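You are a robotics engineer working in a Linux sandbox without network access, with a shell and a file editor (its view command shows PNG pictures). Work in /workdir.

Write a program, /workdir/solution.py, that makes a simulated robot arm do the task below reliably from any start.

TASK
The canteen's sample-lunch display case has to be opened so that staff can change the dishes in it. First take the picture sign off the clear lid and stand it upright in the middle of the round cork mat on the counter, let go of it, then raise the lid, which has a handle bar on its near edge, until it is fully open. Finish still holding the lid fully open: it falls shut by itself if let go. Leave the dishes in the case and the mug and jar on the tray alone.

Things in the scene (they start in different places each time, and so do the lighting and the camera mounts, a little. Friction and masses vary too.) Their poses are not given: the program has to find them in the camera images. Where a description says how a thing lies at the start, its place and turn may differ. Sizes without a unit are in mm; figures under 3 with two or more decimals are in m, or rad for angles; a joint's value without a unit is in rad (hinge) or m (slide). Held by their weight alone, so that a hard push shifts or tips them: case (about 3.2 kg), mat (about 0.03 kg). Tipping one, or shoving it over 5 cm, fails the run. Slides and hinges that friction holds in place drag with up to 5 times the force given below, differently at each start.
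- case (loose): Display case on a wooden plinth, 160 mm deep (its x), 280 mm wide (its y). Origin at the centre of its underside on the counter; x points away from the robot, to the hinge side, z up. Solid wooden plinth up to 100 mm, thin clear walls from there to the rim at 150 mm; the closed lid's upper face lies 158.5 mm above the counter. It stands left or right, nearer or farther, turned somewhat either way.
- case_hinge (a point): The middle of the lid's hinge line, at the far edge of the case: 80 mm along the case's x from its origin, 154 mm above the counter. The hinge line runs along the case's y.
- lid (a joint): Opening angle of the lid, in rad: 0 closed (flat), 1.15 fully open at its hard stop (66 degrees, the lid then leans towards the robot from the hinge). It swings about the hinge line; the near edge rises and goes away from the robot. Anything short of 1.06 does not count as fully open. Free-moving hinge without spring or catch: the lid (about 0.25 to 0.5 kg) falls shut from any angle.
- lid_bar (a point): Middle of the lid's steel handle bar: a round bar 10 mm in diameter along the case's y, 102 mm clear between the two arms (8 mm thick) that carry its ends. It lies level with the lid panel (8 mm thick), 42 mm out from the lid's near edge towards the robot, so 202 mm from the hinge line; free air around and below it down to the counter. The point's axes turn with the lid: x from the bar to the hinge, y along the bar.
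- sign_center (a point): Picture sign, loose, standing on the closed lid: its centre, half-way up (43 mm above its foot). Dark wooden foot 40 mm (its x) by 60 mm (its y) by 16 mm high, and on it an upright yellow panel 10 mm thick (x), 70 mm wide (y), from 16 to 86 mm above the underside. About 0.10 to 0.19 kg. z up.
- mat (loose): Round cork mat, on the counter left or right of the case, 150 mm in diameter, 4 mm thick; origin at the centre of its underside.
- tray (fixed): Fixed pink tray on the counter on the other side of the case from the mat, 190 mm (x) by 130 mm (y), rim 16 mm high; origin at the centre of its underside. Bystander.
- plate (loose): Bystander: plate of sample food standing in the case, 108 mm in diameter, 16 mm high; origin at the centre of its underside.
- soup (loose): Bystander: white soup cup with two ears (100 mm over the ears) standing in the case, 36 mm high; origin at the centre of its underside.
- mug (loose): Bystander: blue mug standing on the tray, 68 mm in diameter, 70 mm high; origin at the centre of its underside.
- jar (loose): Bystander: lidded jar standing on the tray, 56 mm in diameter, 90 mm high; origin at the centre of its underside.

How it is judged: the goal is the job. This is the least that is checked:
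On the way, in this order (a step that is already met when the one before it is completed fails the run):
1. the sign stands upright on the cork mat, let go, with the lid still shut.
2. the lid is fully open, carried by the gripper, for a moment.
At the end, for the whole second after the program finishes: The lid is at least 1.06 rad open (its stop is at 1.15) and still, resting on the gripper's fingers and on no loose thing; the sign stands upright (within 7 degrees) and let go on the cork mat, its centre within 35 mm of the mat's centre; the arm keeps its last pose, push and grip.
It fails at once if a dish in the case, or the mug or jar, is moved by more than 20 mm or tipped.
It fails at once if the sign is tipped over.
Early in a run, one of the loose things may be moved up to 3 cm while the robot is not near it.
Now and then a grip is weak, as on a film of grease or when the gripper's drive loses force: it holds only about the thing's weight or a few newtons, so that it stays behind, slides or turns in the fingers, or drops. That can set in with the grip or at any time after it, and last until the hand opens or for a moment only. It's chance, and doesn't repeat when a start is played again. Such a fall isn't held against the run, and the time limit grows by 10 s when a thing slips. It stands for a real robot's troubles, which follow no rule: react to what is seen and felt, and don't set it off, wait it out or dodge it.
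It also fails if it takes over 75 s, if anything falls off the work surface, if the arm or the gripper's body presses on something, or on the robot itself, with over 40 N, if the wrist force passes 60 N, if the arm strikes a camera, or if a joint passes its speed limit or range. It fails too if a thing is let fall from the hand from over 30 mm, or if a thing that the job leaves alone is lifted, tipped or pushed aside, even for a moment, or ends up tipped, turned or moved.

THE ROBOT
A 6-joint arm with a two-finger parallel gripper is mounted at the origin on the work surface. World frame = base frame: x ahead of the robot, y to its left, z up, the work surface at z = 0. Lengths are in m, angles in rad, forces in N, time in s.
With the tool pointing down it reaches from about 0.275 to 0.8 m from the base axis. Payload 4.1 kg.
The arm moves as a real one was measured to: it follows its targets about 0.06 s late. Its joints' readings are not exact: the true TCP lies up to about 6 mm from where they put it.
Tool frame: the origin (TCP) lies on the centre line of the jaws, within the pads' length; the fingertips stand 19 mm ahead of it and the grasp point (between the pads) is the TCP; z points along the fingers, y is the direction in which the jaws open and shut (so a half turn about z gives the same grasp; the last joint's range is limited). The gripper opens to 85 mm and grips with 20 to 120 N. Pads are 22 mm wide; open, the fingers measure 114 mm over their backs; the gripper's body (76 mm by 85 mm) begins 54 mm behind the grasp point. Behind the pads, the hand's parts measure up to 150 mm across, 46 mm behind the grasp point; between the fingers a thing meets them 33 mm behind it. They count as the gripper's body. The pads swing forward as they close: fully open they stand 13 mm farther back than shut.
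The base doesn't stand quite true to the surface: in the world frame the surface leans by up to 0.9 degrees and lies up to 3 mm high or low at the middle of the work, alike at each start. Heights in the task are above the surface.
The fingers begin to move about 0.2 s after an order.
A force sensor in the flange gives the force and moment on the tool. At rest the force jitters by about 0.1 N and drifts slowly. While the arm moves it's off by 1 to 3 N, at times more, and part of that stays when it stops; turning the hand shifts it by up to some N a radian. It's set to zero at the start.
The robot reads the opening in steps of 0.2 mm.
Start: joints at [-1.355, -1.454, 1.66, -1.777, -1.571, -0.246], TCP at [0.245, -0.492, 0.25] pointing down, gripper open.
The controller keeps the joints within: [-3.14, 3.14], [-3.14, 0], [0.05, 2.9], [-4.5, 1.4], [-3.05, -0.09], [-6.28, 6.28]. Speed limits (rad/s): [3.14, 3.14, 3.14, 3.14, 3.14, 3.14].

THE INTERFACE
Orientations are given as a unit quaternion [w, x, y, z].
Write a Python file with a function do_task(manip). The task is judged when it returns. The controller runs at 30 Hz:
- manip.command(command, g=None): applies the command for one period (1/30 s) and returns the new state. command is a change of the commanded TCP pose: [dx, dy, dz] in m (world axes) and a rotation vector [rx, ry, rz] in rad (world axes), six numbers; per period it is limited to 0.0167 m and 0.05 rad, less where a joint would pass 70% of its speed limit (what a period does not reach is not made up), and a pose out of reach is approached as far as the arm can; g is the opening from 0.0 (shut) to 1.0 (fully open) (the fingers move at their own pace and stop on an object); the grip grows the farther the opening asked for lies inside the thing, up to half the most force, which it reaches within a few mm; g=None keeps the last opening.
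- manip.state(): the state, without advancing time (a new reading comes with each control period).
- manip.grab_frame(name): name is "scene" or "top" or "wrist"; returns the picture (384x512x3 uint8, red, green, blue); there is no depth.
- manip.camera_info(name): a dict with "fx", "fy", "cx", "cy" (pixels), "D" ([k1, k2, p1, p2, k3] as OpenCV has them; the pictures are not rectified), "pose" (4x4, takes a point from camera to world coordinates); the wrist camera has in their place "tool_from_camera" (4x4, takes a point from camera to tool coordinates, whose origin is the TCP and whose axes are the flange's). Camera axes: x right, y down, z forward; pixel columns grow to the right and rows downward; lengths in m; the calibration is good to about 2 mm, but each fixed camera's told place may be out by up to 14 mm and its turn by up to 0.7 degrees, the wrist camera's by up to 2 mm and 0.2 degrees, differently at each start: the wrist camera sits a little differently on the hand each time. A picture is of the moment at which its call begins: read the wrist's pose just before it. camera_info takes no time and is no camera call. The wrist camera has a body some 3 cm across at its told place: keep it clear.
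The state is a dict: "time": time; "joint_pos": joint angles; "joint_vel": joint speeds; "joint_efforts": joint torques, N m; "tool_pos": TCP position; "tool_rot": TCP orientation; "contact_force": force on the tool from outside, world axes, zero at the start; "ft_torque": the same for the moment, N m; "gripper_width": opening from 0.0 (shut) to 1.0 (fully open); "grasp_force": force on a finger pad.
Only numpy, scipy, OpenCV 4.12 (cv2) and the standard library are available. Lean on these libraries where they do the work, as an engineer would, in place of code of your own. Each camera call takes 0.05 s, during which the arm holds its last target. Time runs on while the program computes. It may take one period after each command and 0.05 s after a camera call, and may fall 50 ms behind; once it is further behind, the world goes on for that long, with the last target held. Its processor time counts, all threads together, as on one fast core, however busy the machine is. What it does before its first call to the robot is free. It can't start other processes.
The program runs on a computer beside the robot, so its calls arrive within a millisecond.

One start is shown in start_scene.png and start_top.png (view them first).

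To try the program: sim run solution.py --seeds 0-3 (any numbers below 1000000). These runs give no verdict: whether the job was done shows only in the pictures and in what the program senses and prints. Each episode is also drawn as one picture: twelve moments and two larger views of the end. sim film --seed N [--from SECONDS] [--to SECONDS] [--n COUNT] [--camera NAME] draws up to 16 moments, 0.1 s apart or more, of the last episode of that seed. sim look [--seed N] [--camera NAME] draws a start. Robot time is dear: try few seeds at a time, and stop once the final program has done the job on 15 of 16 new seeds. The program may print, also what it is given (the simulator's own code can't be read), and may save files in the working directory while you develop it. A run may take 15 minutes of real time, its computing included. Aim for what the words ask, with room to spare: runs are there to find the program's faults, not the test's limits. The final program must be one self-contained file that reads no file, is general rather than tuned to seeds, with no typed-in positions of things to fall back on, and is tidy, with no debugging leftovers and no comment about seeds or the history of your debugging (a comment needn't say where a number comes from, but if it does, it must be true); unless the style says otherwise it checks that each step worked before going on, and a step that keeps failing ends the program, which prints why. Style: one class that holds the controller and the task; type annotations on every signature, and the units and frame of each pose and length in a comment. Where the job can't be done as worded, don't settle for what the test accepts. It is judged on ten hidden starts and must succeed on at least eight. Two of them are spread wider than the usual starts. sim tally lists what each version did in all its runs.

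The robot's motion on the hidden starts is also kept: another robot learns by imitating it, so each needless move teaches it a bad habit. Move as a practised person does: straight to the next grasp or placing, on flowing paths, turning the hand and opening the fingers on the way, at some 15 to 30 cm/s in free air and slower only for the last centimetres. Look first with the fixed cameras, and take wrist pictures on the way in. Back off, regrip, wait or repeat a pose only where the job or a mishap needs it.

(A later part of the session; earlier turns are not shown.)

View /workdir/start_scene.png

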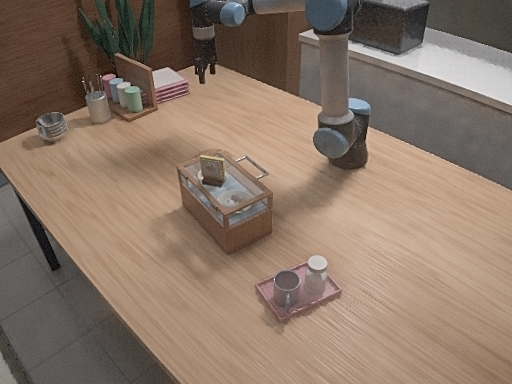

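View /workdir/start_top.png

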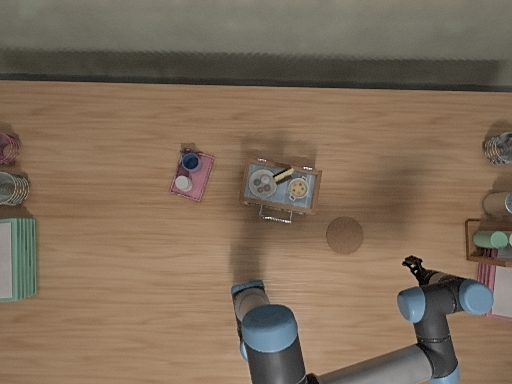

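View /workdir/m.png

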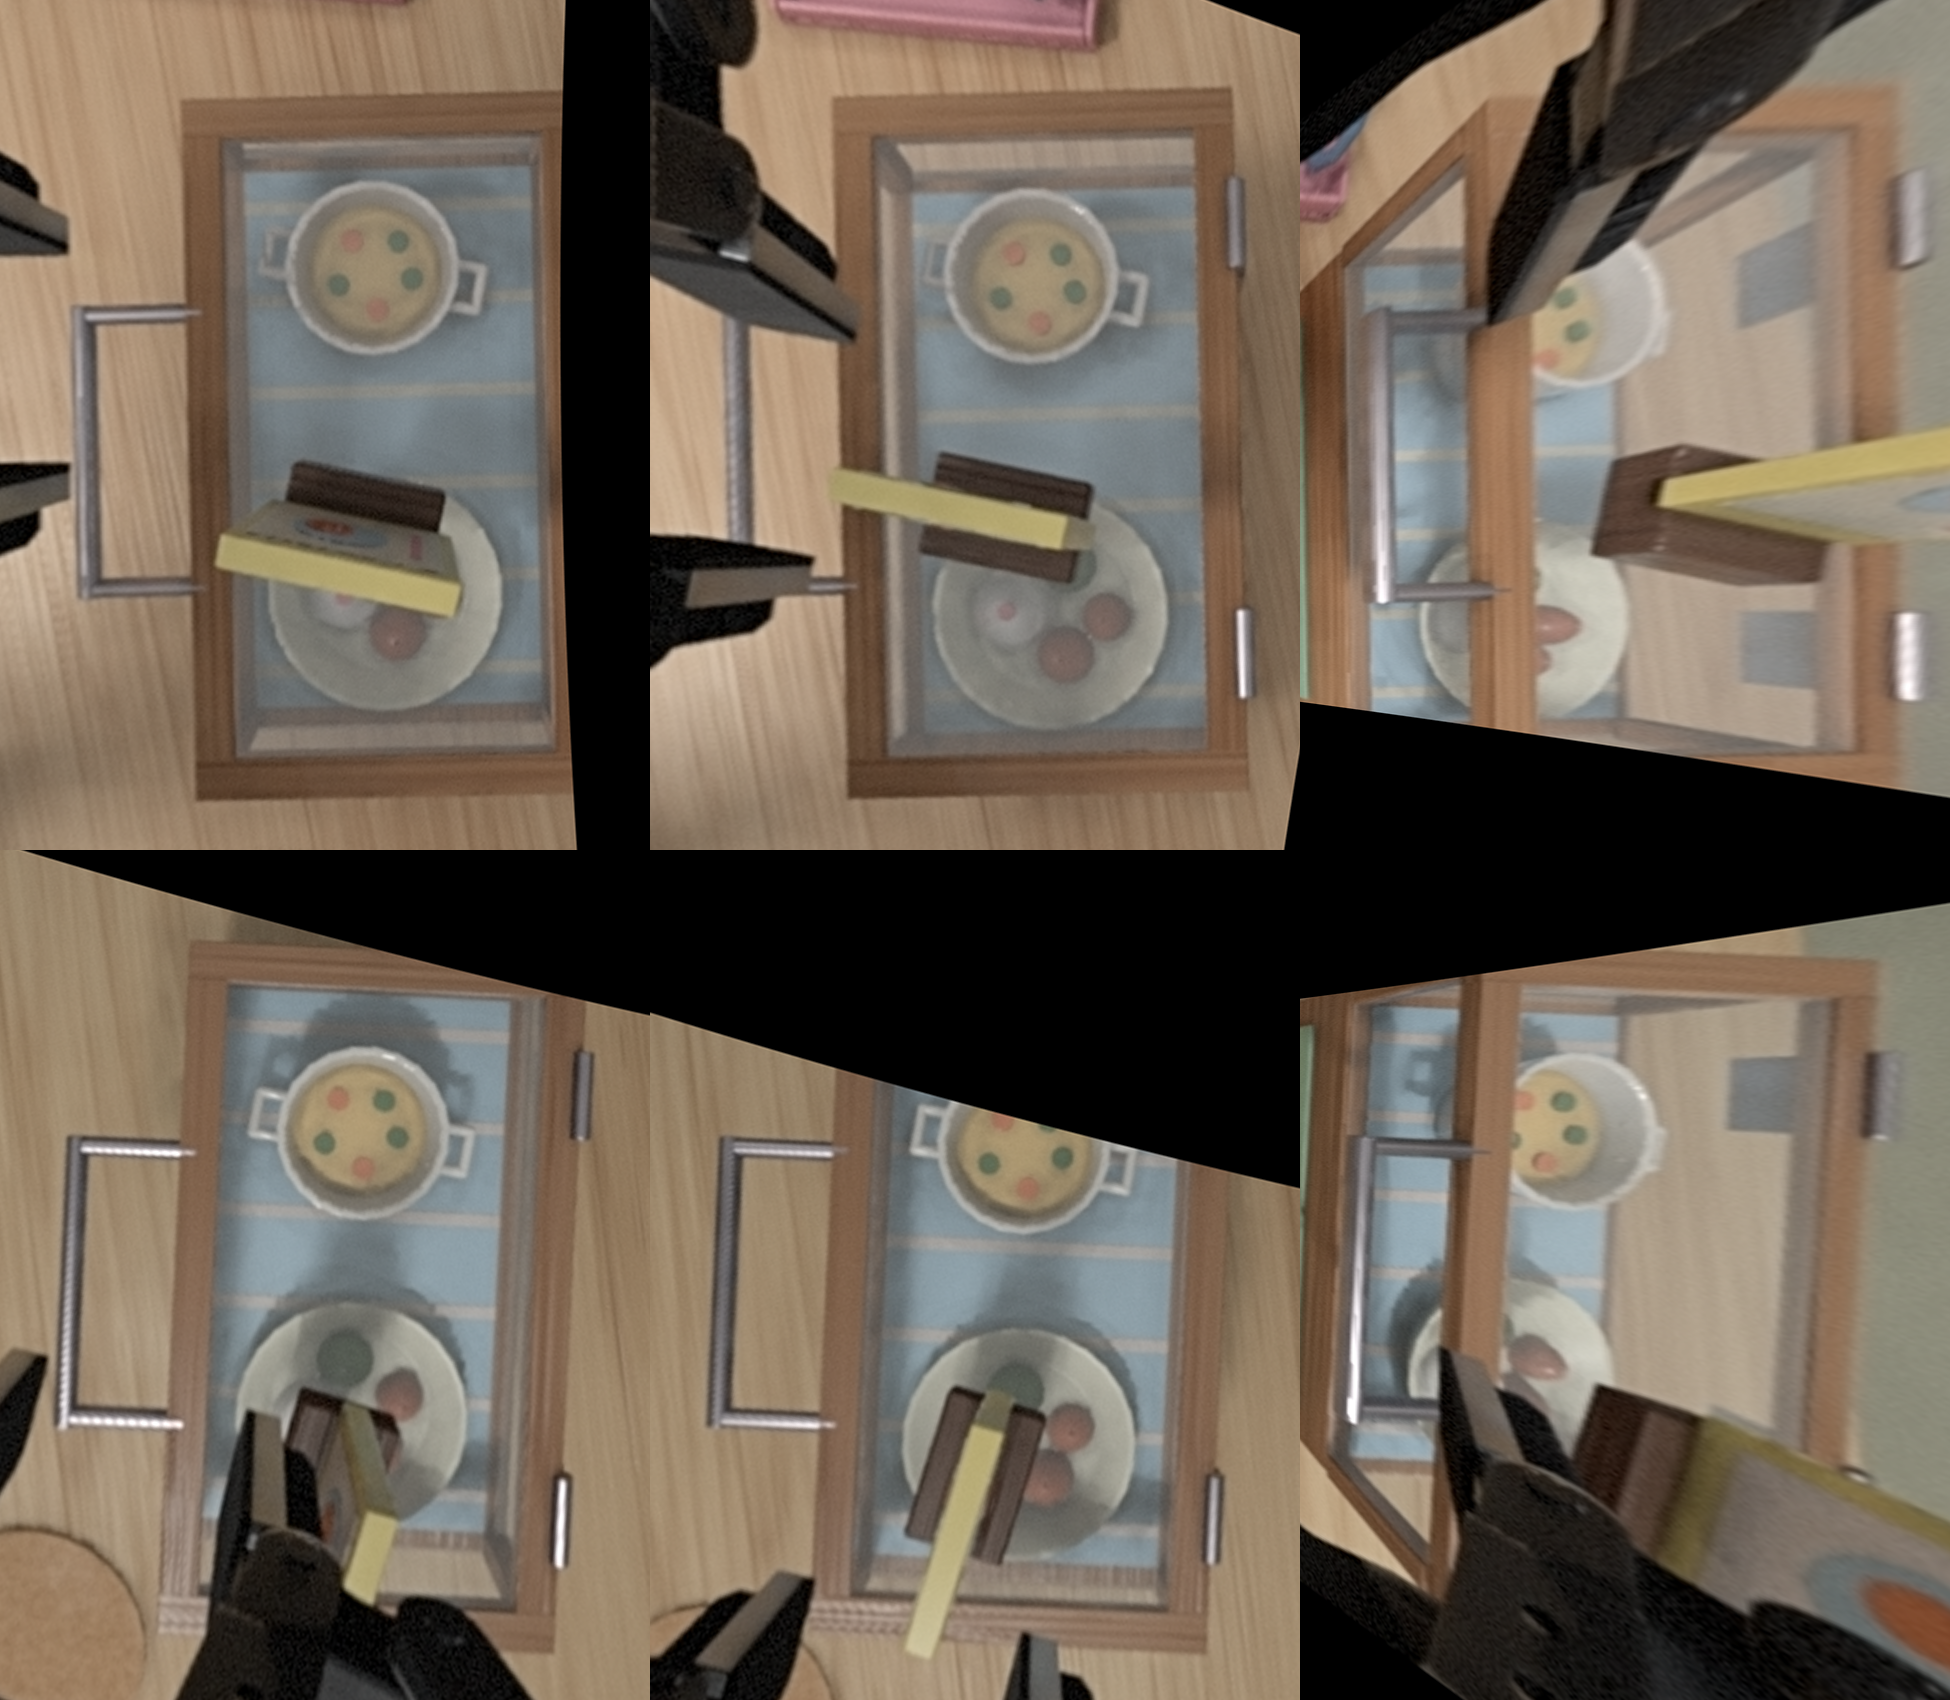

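```bash
cd /workdir; cat > vis.py <<'E'
from __future__ import annotations

import itertools
import math
from typing import Any, Callable, Iterator, Optional, Sequence

import cv2
import numpy as np
from scipy.ndimage import gaussian_filter1d, maximum_filter1d
from scipy.spatial.transform import Rotation

Array = np.ndarray
Shot = dict[str, Any]  # a picture with its calibration, see DisplayCaseTask._shoot
Box = tuple[Array, Array]  # opposite corners (low, high), m, in the frame of the thing it belongs to
Solid = tuple[Array, Sequence[Box]]  # a thing's world pose and its boxes

# The things, m, each in its own frame (origin at the centre of its underside, z up).
LID_TOP = 0.1585
LID_HALF = np.array([0.080, 0.140])
WINDOW_HALF = LID_HALF - 0.016  # the clear pane inside the lid's wooden frame
HINGE = np.array([0.080, 0.0, 0.154])
BAR_REACH = 0.202  # hinge line to bar
BAR_RADIUS = 0.005
CASE_BOXES = [(np.array([-0.080, -0.140, 0.0]), np.array([0.080, 0.140, LID_TOP]))]
SIGN_TOP = 0.086
PANEL_HALF = np.array([0.005, 0.035])
SIGN_BOXES = [(np.array([-0.020, -0.030, 0.0]), np.array([0.020, 0.030, 0.016])),
              (np.array([-0.005, -0.035, 0.016]), np.array([0.005, 0.035, SIGN_TOP]))]
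MAT_TOP = 0.004
MAT_RADIUS = 0.075


# ---------------------------------------------------------------- geometry

def pose_of(position: Sequence[float], rotvec: Sequence[float] = (0.0, 0.0, 0.0)) -> Array:
    """4x4 pose from a position (m) and a rotation vector (rad)."""
    pose = np.eye(4)
    pose[:3, :3] = Rotation.from_rotvec(np.array(rotvec, float)).as_matrix()
    pose[:3, 3] = position
    return pose


def apply(pose: Array, points: Any) -> Array:
    """Points (m) of the pose's own frame, in its parent frame."""
    return np.asarray(points) @ pose[:3, :3].T + pose[:3, 3]


def yaw_of(pose: Array) -> float:
    """Heading of the pose's x axis about the world's z, rad."""
    return math.atan2(pose[1, 0], pose[0, 0])


def difference(new: Array, old: Array) -> Array:
    """Shift (m) and rotation vector (rad), in world axes, that take one world pose to another."""
    return np.r_[new[:3, 3] - old[:3, 3], Rotation.from_matrix(new[:3, :3] @ old[:3, :3].T).as_rotvec()]


def moved(pose: Array, change: Array) -> Array:
    """A world pose after a shift (m) and a turn about its own origin (rad), both in world axes."""
    result = pose_of(pose[:3, 3] + change[:3], change[3:])
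    result[:3, :3] = result[:3, :3] @ pose[:3, :3]
    return result


# ---------------------------------------------------------------- outlines
# An outline has one row per sample: point (m), unit tangent, and the signed radius (m) by which
# the flank of a round rod lies off the point; all in the thing's own frame.

def line(start: Any, end: Any, spacing: float, radius: float = 0.0) -> Array:
    """Outline of a straight edge, or of one flank of a rod."""
    start, span = np.asarray(start, float), np.subtract(end, start)
    count = max(round(np.linalg.norm(span) / spacing), 1)
    points = start + np.outer((np.arange(count) + 0.5) / count, span)
    return np.c_[points, np.tile(span / np.linalg.norm(span), (count, 1)), np.full(count, radius)]


def case_outline() -> Array:
    """Outer and inner edge of the shut lid's frame, and the flanks of the bar and its arms."""
    parts = []
    for half_x, half_y in (LID_HALF, WINDOW_HALF):
        for side in (-1, 1):
            parts.append(line((side * half_x, -half_y, LID_TOP), (side * half_x, half_y, LID_TOP), 0.010))
            parts.append(line((-half_x, side * half_y, LID_TOP), (half_x, side * half_y, LID_TOP), 0.010))
    bar_x, bar_z = HINGE[0] - BAR_REACH, HINGE[2]
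    for flank in (-1, 1):
        parts.append(line((bar_x, -0.050, bar_z), (bar_x, 0.050, bar_z), 0.004, flank * BAR_RADIUS))
        for arm_y in (-0.055, 0.055):
            parts.append(line((bar_x + 0.008, arm_y, bar_z), (-0.084, arm_y, bar_z), 0.006, flank * 0.004))
    return np.vstack(parts)


def sign_outline() -> Array:
    """The edges of the sign's foot and panel."""
    parts = []
    for low, high in SIGN_BOXES:
        corners = np.array(list(itertools.product(*zip(low, high))))
        parts += [line(a, b, 0.004) for a, b in itertools.combinations(corners, 2) if np.sum(a != b) == 1]
    return np.vstack(parts)


def mat_outline() -> Array:
    """The upper rim of the mat."""
    angle = np.linspace(0.0, 2 * math.pi, 150, endpoint=False)
    cos, sin, zero = np.cos(angle), np.sin(angle), np.zeros_like(angle)
    return np.c_[MAT_RADIUS * cos, MAT_RADIUS * sin, zero + MAT_TOP, -sin, cos, zero, zero]


def hand_boxes(gap: float) -> list[Box]:
    """What the hand may hide from the wrist camera at a finger gap (m), in the tool frame."""
    boxes = [(np.array([-0.040, -0.045, -0.150]), np.array([0.040, 0.045, -0.052]))]
    for side in (-1, 1):
        for half_x, inner, outer, front in ((0.015, gap / 2 - 0.003, gap / 2 + 0.020, 0.022),
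                                            (0.023, gap / 2 - 0.003, 0.080, -0.014)):
            near, far = sorted((side * inner, side * outer))
            boxes.append((np.array([-half_x, near, -0.100]), np.array([half_x, far, front])))
    return boxes


CASE_OUTLINE, SIGN_OUTLINE, MAT_OUTLINE = case_outline(), sign_outline(), mat_outline()


# ---------------------------------------------------------------- vision

def unhidden(shot: Shot, points: Array, solids: Sequence[Solid]) -> Array:
    """Which world points (m, one per row) have neither the hand nor a solid in front of them."""
    free = np.ones(len(points), bool)
    for pose, boxes in (*shot["solids"], *solids):
        eye = (shot["pose"][:3, 3] - pose[:3, 3]) @ pose[:3, :3]
        rays = pose[:3, :3].T @ (points - shot["pose"][:3, 3]).T + 1e-9
        for low, high in boxes:  # shrunk a little, so that a box does not hide its own near edges
            first, second = (low + 2e-4 - eye)[:, None] / rays, (high - 2e-4 - eye)[:, None] / rays
            enter, leave = np.minimum(first, second).max(0), np.maximum(first, second).min(0)
            free &= (enter > leave) | (enter > 1.0) | (leave < 0.0)
    return free


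def in_picture(shot: Shot, pixels: Array) -> Array:
    """Which pixel positions (column, row) lie inside the picture, off its very border."""
    rows, columns = shot["rgb"].shape[:2]
    return (pixels[..., 0] > 3) & (pixels[..., 0] < columns - 4) & (pixels[..., 1] > 3) & (pixels[..., 1] < rows - 4)


def plan_view(shot: Shot, centre: Array, half: Sequence[float], cell: float,
              solids: Sequence[Solid] = ()) -> tuple[Array, Array, Array]:
    """The picture laid on the level plane through `centre` (world, m), `half` (m) to either side.

    Returns the colours, the world point of each cell (`cell` m apart; columns along x) and which are seen.
    """
    count = (np.asarray(half) / cell).astype(int)
    grid = np.array([[cell, 0, centre[0] - count[0] * cell], [0, cell, centre[1] - count[1] * cell], [0, 0, centre[2]]])
    columns, rows = np.meshgrid(np.arange(2 * count[0] + 1.0), np.arange(2 * count[1] + 1.0))
    points = np.dstack([columns, rows, np.ones_like(rows)]) @ grid.T
    ray_from_cell = shot["pose"][:3, :3].T @ (grid - np.outer(shot["pose"][:3, 3], [0, 0, 1]))
    pixels, _ = cv2.initUndistortRectifyMap(shot["K"], shot["D"], np.linalg.inv(ray_from_cell), np.eye(3),
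                                            rows.shape[::-1], cv2.CV_32FC2)
    pixels_per_cell = cell * shot["K"][0, 0] / np.linalg.norm(centre - shot["pose"][:3, 3])
    smooth = cv2.GaussianBlur(shot["rgb"], (0, 0), 0.35 * pixels_per_cell)
    colours = cv2.remap(smooth, pixels, None, cv2.INTER_LINEAR, borderMode=cv2.BORDER_REPLICATE)
    rays = (points - shot["pose"][:3, 3]) @ shot["pose"][:3, :3]
    seen = in_picture(shot, pixels) & (rays[..., 2] > 0.6 * np.linalg.norm(rays, axis=-1))
    seen[seen] = unhidden(shot, points[seen], solids)
    return colours.astype(np.float32), points, seen


def contrast_colours(rgb: Array) -> Array:
    """Log colours with the hue stressed over the brightness, so that shadows count for little."""
    return cv2.transform(np.log(rgb.astype(np.float32) + 10.0), 3.0 * np.eye(3) - 2.0 / 3.0)


def best_cell(scores: Sequence[Array], points: Array, yaws: Sequence[float], height: float) -> tuple[Array, float]:
    """World pose and score of the best match; the matched plane lies `height` (m) above the thing's origin."""
    turn, row, column = np.unravel_index(np.argmax(scores), np.shape(scores))
    return pose_of(points[row, column] - (0, 0, height), (0, 0, yaws[turn])), float(scores[turn][row, column])


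def match_patch(feature: Array, cell: float, yaws: Sequence[float], half: Array, rim: float) -> list[Array]:
    """For each yaw (rad), how far a rectangle (`half`, m) stands out from the `rim` (m) round it."""
    count = int(np.linalg.norm(half + rim) / cell) + 1
    x, y = np.meshgrid(*2 * [np.arange(-count, count + 1) * cell])
    scores = []
    for yaw in yaws:
        along, across = abs(x * math.cos(yaw) + y * math.sin(yaw)), abs(y * math.cos(yaw) - x * math.sin(yaw))
        outside = np.maximum(along - half[0], across - half[1])
        patch = np.clip(0.5 - outside / cell, 0, 1)
        ring = np.clip(0.5 - (outside - rim) / cell, 0, 1) - patch
        scores.append(cv2.filter2D(feature, -1, patch / patch.sum() - ring / ring.sum(), borderType=cv2.BORDER_CONSTANT))
    return scores


def match_outline(colours: Array, seen: Array, cell: float, yaws: Sequence[float],
                  outline: Array) -> tuple[list[Array], Array]:
    """For each yaw (rad), how well a flat outline runs along a plan view's edges (-1 to 1); and where it is cluttered."""
    smooth = cv2.GaussianBlur(contrast_colours(colours), (0, 0), 0.8)
    dx, dy = cv2.Sobel(smooth, -1, 1, 0), cv2.Sobel(smooth, -1, 0, 1)
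    xx, yy, xy = (np.einsum("ijk,ijk->ij", a, b) for a, b in ((dx, dx), (dy, dy), (dx, dy)))
    energy = xx + yy
    usual = float(np.median(energy[seen])) + 1e-6 if seen.any() else 1.0
    field = [part * seen / (energy + 2 * usual) for part in (xx - yy, 2 * xy)]
    count = int(np.linalg.norm(outline[:, :2], axis=1).max() / cell) + 3
    scores = []
    for yaw in yaws:
        turn = pose_of((0, 0, 0), (0, 0, yaw))
        tangent = apply(turn, outline[:, 3:6])
        normal = np.c_[-tangent[:, 1], tangent[:, 0]]
        cells = np.rint((apply(turn, outline[:, :3])[:, :2] + normal * outline[:, 6:]) / cell).astype(int) + count
        double = 2 * np.arctan2(normal[:, 1], normal[:, 0])
        score = 0.0
        for part, weight in zip(field, (np.cos(double), np.sin(double))):
            kernel = np.zeros((2 * count + 1, 2 * count + 1), np.float32)
            np.add.at(kernel, (cells[:, 1], cells[:, 0]), weight / len(outline))
            score = score + cv2.filter2D(part, -1, cv2.GaussianBlur(kernel, (0, 0), 0.6), borderType=cv2.BORDER_CONSTANT)
        scores.append(score)
    return scores, seen * energy / (energy + 30 * usual)


def find_case_window(shot: Shot, centre: Array, half: Sequence[float]) -> tuple[Array, float]:
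    """World pose of the case from its bluish window, searched `half` (m) about `centre` (world, m); and a score."""
    cell, yaws = 0.006, np.radians(np.arange(-72, 73, 4))
    colours, points, _ = plan_view(shot, centre + (0, 0, LID_TOP), half, cell)
    cool = (colours[..., 2] - colours[..., 0]) / (colours[..., 2] + colours[..., 0] + 10)
    feature = np.clip((cool - np.median(cool)) / 0.2, 0, 1)
    return best_cell(match_patch(feature, cell, yaws, WINDOW_HALF, 0.018), points, yaws, LID_TOP)


def find_case_frame(shot: Shot, guess: Array, reach: float, solids: Sequence[Solid]) -> tuple[Array, float]:
    """World pose of the case from the edges of its lid, within `reach` (m) of a guessed pose; and a score."""
    cell, yaws = 0.004, yaw_of(guess) + np.radians(np.arange(-9, 10, 3))
    centre = apply(guess, (0, 0, LID_TOP))
    colours, points, seen = plan_view(shot, centre, (0.16 + reach, 0.16 + reach), cell, solids)
    scores, _ = match_outline(colours, seen, cell, yaws, CASE_OUTLINE)
    near = np.linalg.norm(points - centre, axis=-1) < reach
    return best_cell([score * near for score in scores], points, yaws, LID_TOP)


def find_sign(shot: Shot, centre: Array, reach: float, yaws: Sequence[float]) -> tuple[Array, float]:
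    """World pose of the upright sign from its yellow top, within `reach` (m) of `centre` (world, m); and a score."""
    cell = 0.0025
    colours, points, seen = plan_view(shot, centre + (0, 0, SIGN_TOP), (reach + 0.03, reach + 0.03), cell)
    red, green, blue = cv2.split(colours)
    yellow = np.clip(np.minimum(red, green) - blue - 1.5 * abs(red - green), 0, None) * seen
    return best_cell(match_patch(yellow, cell, yaws, PANEL_HALF, 0.009), points, yaws, SIGN_TOP)


def find_mat(shot: Shot, centre: Array, half: Sequence[float], solids: Sequence[Solid]) -> tuple[Array, float]:
    """World pose of the mat, a plain disc, searched `half` (m) about `centre` (world, m); and a score."""
    cell = 0.003
    colours, points, seen = plan_view(shot, centre + (0, 0, MAT_TOP), np.add(half, MAT_RADIUS), cell, solids)
    (rim,), clutter = match_outline(colours, seen, cell, [0.0], MAT_OUTLINE)
    disc = cv2.getStructuringElement(cv2.MORPH_ELLIPSE, 2 * (2 * int(0.88 * MAT_RADIUS / cell) + 1,))
    return best_cell([rim - cv2.filter2D(clutter, -1, disc / disc.sum())], points, [0.0], MAT_TOP)


def fit_outline(shot: Shot, guess: Array, spread: Array, outline: Array, own_boxes: Sequence[Box],
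                solids: Sequence[Solid], windows: Sequence[float]) -> tuple[Array, float, int]:
    """Refines a world pose until the outline lies on the picture's edges.

    `spread` is the guess's uncertainty along and about the world axes (m, rad); `windows` says how far
    (m, at the thing) to look for an edge in each round. Returns the pose, the share of the visible samples
    that lie on an edge, and the number of visible samples.
    """
    pose, camera, focal = guess, shot["pose"], shot["K"][0, 0]
    share, zero = 0.0, np.zeros(3)
    for window in windows:
        world = apply(pose, outline[:, :3])
        local = (world - camera[:3, 3]) @ camera[:3, :3]
        pixels, jacobian = cv2.projectPoints(local, zero, zero, shot["K"], shot["D"])
        pixels, by_point = pixels[:, 0], jacobian[:, 3:6].reshape(-1, 2, 3) @ camera[:3, :3].T
        keep = in_picture(shot, pixels) & (local[:, 2] > 0.6 * np.linalg.norm(local, axis=1))
        keep &= unhidden(shot, world, [(pose, own_boxes), *solids])
        if keep.sum() < 20:
            return guess, 0.0, int(keep.sum())
        world, pixels, by_point, samples = world[keep], pixels[keep], by_point[keep], outline[keep]
        tangent = np.einsum("nij,nj->ni", by_point, samples[:, 3:6] @ pose[:3, :3].T)
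        tangent /= np.linalg.norm(tangent, axis=1, keepdims=True)
        normal = np.c_[-tangent[:, 1], tangent[:, 0]]
        slope = np.einsum("ni,nij->nj", normal, by_point)
        pixels = pixels + normal * samples[:, 6:] * np.linalg.norm(slope, axis=1, keepdims=True)

        width = max(window * focal / np.median(local[keep, 2]), 1.5)
        offsets = np.arange(-2 * width - 2, 2 * width + 2.1, 0.5)
        probes = pixels[:, None] + normal[:, None] * offsets[:, None]
        profile = sum(cv2.remap(shot["contrast"], (probes + step * tangent[:, None]).astype(np.float32), None,
                                cv2.INTER_LINEAR, borderMode=cv2.BORDER_REPLICATE) for step in (-2, 0, 2)) / 3
        strength = np.linalg.norm(gaussian_filter1d(profile, 1.6, axis=1, order=1), axis=2)
        peaks = strength * (strength >= maximum_filter1d(strength, 5, axis=1))
        chosen = np.argmax(peaks * np.exp(-0.5 * (offsets / width) ** 2), axis=1)
        found, peak = offsets[chosen], strength[np.arange(len(chosen)), chosen]
        trust = peak ** 2 / (peak ** 2 + 0.025 ** 2)

        design = np.c_[slope, np.cross(world - pose[:3, 3], slope)]
        prior, drift, change = np.diag(spread ** -2.0), difference(pose, guess), np.zeros(6)
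        for scale in np.geomspace(width, max(0.25 * width, 0.8), 4):
            weight = trust / (1 + ((found - design @ change) / scale) ** 2) ** 2 / 2.0 ** 2
            change = np.linalg.solve(design.T * weight @ design + prior, design.T * weight @ found - prior @ drift)
        pose = moved(pose, change)
        share = float(np.mean((abs(found - design @ change) < 1.25) & (trust > 0.3)))
    return pose, share, len(found)
E
cat > off.py <<'E'
from vis import *
import pickle,glob,time,sys
cv2.setNumThreads(1)
np.set_printoptions(precision=1,suppress=True,linewidth=200)
def mk(im,info,s=None):
    sh=dict(rgb=im,K=np.array([[info['fx'],0,info['cx']],[0,info['fy'],info['cy']],[0,0,1]]),D=np.array(info['D']),contrast=contrast_colours(im))
    if 'pose' in info: sh['pose']=info['pose'];sh['solids']=[]
    else:
        T=pose_of(s['tool_pos'],Rotation.from_quat(s['tool_rot'],scalar_first=True).as_rotvec())
        sh['pose']=T@info['tool_from_camera']; sh['solids']=[(T,hand_boxes(s['gripper_width']*.085))]
    return sh
def draw(o,sh,pose,outl,own,solids,col,k=1):
    w=apply(pose,outl[:,:3]); keep=unhidden(sh,w,[(pose,own),*solids]); l=(w-sh['pose'][:3,3])@sh['pose'][:3,:3]
    keep&=l[:,2]>.6*np.linalg.norm(l,axis=1)
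    px=cv2.projectPoints(l,np.zeros(3),np.zeros(3),sh['K'],sh['D'])[0][:,0]
    for p in px[keep]: cv2.circle(o,tuple(np.rint(((p+.5)*k-.5)*16).astype(int)),12,col,-1,cv2.LINE_AA,4)
def desc(T): return np.r_[T[:3,3]*1e3,np.degrees(Rotation.from_matrix(T[:3,:3]).as_euler('xyz'))]
if __name__=='__main__':
  for j,f in enumerate(sorted(glob.glob('d/p1_*'))):
    d=pickle.load(open(f,'rb')); top=mk(d['top'],d['cam'])
    t=time.process_time()
    case0,a=find_case_window(top,np.array([.6,0,0]),(.3,.42)); sign0,b=find_sign(top,apply(case0,(0,0,LID_TOP)),.14,np.radians(np.arange(-90,90,7.5))); mat0,c=find_mat(top,np.array([.55,0,0]),(.3,.55),[])
    print(desc(case0),desc(sign0),desc(mat0),a,b,c,time.process_time()-t)
    out=[];case=case0;sign=sign0
    for k,(s,im) in enumerate(d['frames']):
        sh=mk(im,d['wi'],s); o=im[...,::-1].copy(); msg=''
        t=time.process_time()
        if k<8:
            g,sc=find_sign(sh,sign0[:3,3],.06,yaw_of(sign0)+np.radians(np.arange(-15,16,5)))
            sign,share,n=fit_outline(sh,g,np.array([.005,.005,.005,.008,.008,.1]),SIGN_OUTLINE,SIGN_BOXES,[],(.003,.0015,.0008))
            msg+=f'S {sc:.1f} {desc(sign)} {share:.2f} {n} {1e3*(time.process_time()-t):.0f}ms '
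        draw(o,sh,sign,SIGN_OUTLINE,SIGN_BOXES,[],(0,0,255))
        t=time.process_time(); sol=[(sign,SIGN_BOXES)]
        g,sc=find_case_frame(sh,case0,.06,sol)
        case,share,n=fit_outline(sh,g,np.array([.005,.005,.005,.008,.008,.05]),CASE_OUTLINE,CASE_BOXES,sol,(.004,.002,.001))
        msg+=f'C {sc:.2f} {desc(case)} {share:.2f} {n} {1e3*(time.process_time()-t):.0f}ms '
        draw(o,sh,case,CASE_OUTLINE,CASE_BOXES,sol,(0,255,0))
        if 6<k<13:
            t=time.process_time(); sol=sol+[(case0,CASE_BOXES)]
            g,sc=find_mat(sh,mat0[:3,3],(.06,.06),sol)
            mat,share,n=fit_outline(sh,g,np.array([.005,.005,.005,.004,.004,.001]),MAT_OUTLINE,[],sol,(.003,.0015))
            msg+=f'M {sc:.2f} {desc(mat)[:3]} {share:.2f} {n} {1e3*(time.process_time()-t):.0f}ms '
            draw(o,sh,mat,MAT_OUTLINE,[],sol,(255,0,0))
        print(k,msg); out.append(o)
    out=[out[i] for i in (0,1,2,3,4,6,7,8,11,13,14,16)]
    cv2.imwrite(f'm{j}.png',np.vstack([np.hstack(out[i*4:i*4+4]) for i in range(3)]))
E
python3 off.py
```

View /workdir/m1.png

```text
[552. -54.   0.   0.   0.  12.] [537.  -24.  158.5   0.    0.  -67.5] [415. 270.   0.   0.   0.   0.] 0.6766258478164673 10.09332275390625 0.8447070121765137 0.10586671000000014
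0 S 1.8 [ 527.  -100.3  157.2   -0.     0.1  -82.4] 0.36 149 12ms C 0.35 [553.6 -44.    1.7   0.1   0.1  10.6] 0.79 110 27ms 
1 S 26.4 [537.8 -14.6 155.1   0.   -0.1 -66. ] 0.87 162 11ms C 0.43 [554.7 -44.5   1.9  -0.1   0.1  10.8] 0.93 146 27ms 
2 S 24.9 [538.2 -16.4 154.8   0.1  -0.1 -66.3] 0.88 138 12ms C 0.48 [555.6 -45.    0.7  -0.1   0.   10.7] 0.88 177 26ms 
3 S 25.6 [538.6 -17.9 154.3   0.1  -0.3 -66. ] 0.94 186 11ms C 0.42 [556.5 -45.4   0.6  -0.   -0.1  10.7] 0.87 157 26ms 
4 S 25.6 [539.6 -18.  156.7   0.   -0.1 -66.2] 0.84 146 11ms C 0.38 [556.8 -45.6   1.   -0.1  -0.   10.7] 0.89 133 25ms 
5 S 24.3 [550.9 -13.1 156.2   0.   -0.  -66.7] 0.43 142 10ms C 0.34 [556.8 -45.7   0.8  -0.   -0.   10.7] 0.93 123 25ms 
6 S 16.0 [560.4  -9.3 155.7   0.   -0.1 -66.6] 0.43 130 11ms C 0.27 [556.9 -45.3   0.3   0.   -0.   10.7] 0.84 100 26ms 
7 S 2.7 [561.6  -4.3 160.1  -0.    0.  -82.5] 0.29 95 10ms C 0.21 [558.  -44.6   0.6  -0.    0.   10.6] 0.96 70 25ms M 0.58 [434.1 274.5  -3. ] 0.94 108 8ms 
8 C 0.07 [543.8 -23.7   0.7   0.1  -0.    3.5] 0.38 34 24ms M 0.57 [438.7 274.3   2.1] 0.91 106 8ms 
9 C 0.00 [ 332. -274.   -0.    0.    0.    3.] 0.00 0 21ms M 0.79 [439.5 275.4   1.5] 0.95 150 9ms 
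10 C 0.00 [ 332. -274.   -0.    0.    0.    3.] 0.00 0 21ms M 0.80 [439.8 276.1   2. ] 0.96 150 9ms 
11 C 0.00 [ 332. -274.   -0.    0.    0.    3.] 0.00 0 20ms M 0.73 [440.1 276.2   0.5] 0.94 138 8ms 
12 C 0.07 [547.8 -23.2  -0.1   0.    0.    6.7] 0.33 27 22ms M 0.35 [436.4 274.1   1.1] 0.95 61 7ms 
13 C 0.26 [555.  -44.2   1.3  -0.1   0.1  10.5] 0.81 97 24ms 
14 C 0.33 [548.4 -51.4   0.8   0.1   0.1   6.9] 0.51 146 24ms 
15 C 0.30 [544.7 -46.3   1.2   0.1   0.1   6.4] 0.56 129 24ms 
16 C 0.27 [539.1  -5.2   1.8  -0.   -0.   15.4] 0.44 126 25ms 
17 C 0.27 [539.6  -5.1   1.5  -0.1  -0.1  15.4] 0.48 126 26ms 
18 C 0.27 [539.3  -0.5   1.3  -0.1   0.1  16. ] 0.50 127 25ms 
[570. 150.   0.   0.   0.   8.] [545.  217.5 158.5   0.    0.   22.5] [352. 393.   0.   0.   0.   0.] 0.6697887182235718 12.146855354309082 0.7332539558410645 0.0972339900000001
0 S 0.0 [455.  127.5 158.5   0.    0.    7.5] 0.00 0 7ms C 0.09 [533.1 133.4   0.1   0.    0.1  12.3] 0.72 43 23ms 
1 S 0.0 [455.  127.5 158.5   0.    0.    7.5] 0.00 19 8ms C 0.29 [566.5 158.7  -0.8   0.    0.   10.6] 0.98 92 25ms 
2 S 3.7 [575.  155.1 158.5  -0.    0.    8.1] 0.30 165 11ms C 0.48 [567.7 158.1  -1.8   0.   -0.   10.7] 0.90 141 25ms 
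3 S 13.2 [547.1 209.7 156.1   0.   -0.1  25.4] 0.55 167 11ms C 0.53 [568.3 158.3  -1.2  -0.   -0.1  10.8] 0.94 154 27ms 
4 S 21.8 [542.3 220.1 156.3  -0.   -0.1  25.3] 0.74 138 11ms C 0.53 [568.6 158.3  -0.5  -0.1   0.   10.8] 0.89 161 27ms 
5 S 18.8 [547.5 210.1 156.4   0.   -0.1  26.7] 0.34 134 11ms C 0.49 [568.6 158.3  -1.   -0.1   0.1  10.8] 0.93 147 25ms 
6 S 13.2 [555.2 192.9 157.5  -0.    0.1  23.4] 0.36 137 11ms C 0.41 [568.7 158.6  -1.   -0.1   0.1  10.9] 0.88 134 26ms 
7 S 19.6 [541.4 225.4 153.8  -0.   -0.3  25.5] 0.93 138 11ms C 0.37 [569.7 158.3  -1.7  -0.   -0.   11.2] 0.78 112 24ms M 0.10 [325. 399.   0.] 0.00 18 6ms 
8 C 0.17 [566.  158.5  -2.   -0.1   0.   11. ] 0.87 53 24ms M 0.48 [318.6 404.1   0. ] 0.98 87 8ms 
9 C 0.10 [535.  157.    0.2   0.    0.    7.1] 0.60 30 23ms M 0.68 [318.3 405.2  -0.8] 0.88 130 8ms 
10 C 0.07 [518.2 175.3  -0.2  -0.    0.    8.3] 0.30 27 25ms M 0.77 [318.3 405.5  -0.6] 0.83 150 9ms 
11 C 0.02 [522. 186.  -0.   0.   0.  17.] 0.00 8 22ms M 0.58 [318.5 406.3  -1.7] 0.91 110 8ms 
12 C 0.13 [567.3 158.1  -0.3  -0.    0.   10.8] 0.84 69 26ms M 0.07 [313. 399.   0.] 0.00 12 5ms 
13 C 0.36 [559.9 158.5   0.9  -0.   -0.1  10.7] 0.53 131 25ms 
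14 C 0.49 [563.6 158.2  -0.9  -0.3   0.3  11. ] 0.89 145 25ms 
15 C 0.47 [559.3 158.1   0.   -0.1  -0.1  11. ] 0.70 133 26ms 
16 C 0.43 [559.8 158.1  -0.4  -0.   -0.1  11. ] 0.67 118 27ms 
17 C 0.43 [571.2 103.8  -0.1  -0.    0.1  12.7] 0.59 134 27ms 
18 C 0.44 [569.8 102.2   1.   -0.    0.2  13. ] 0.50 133 27ms
```

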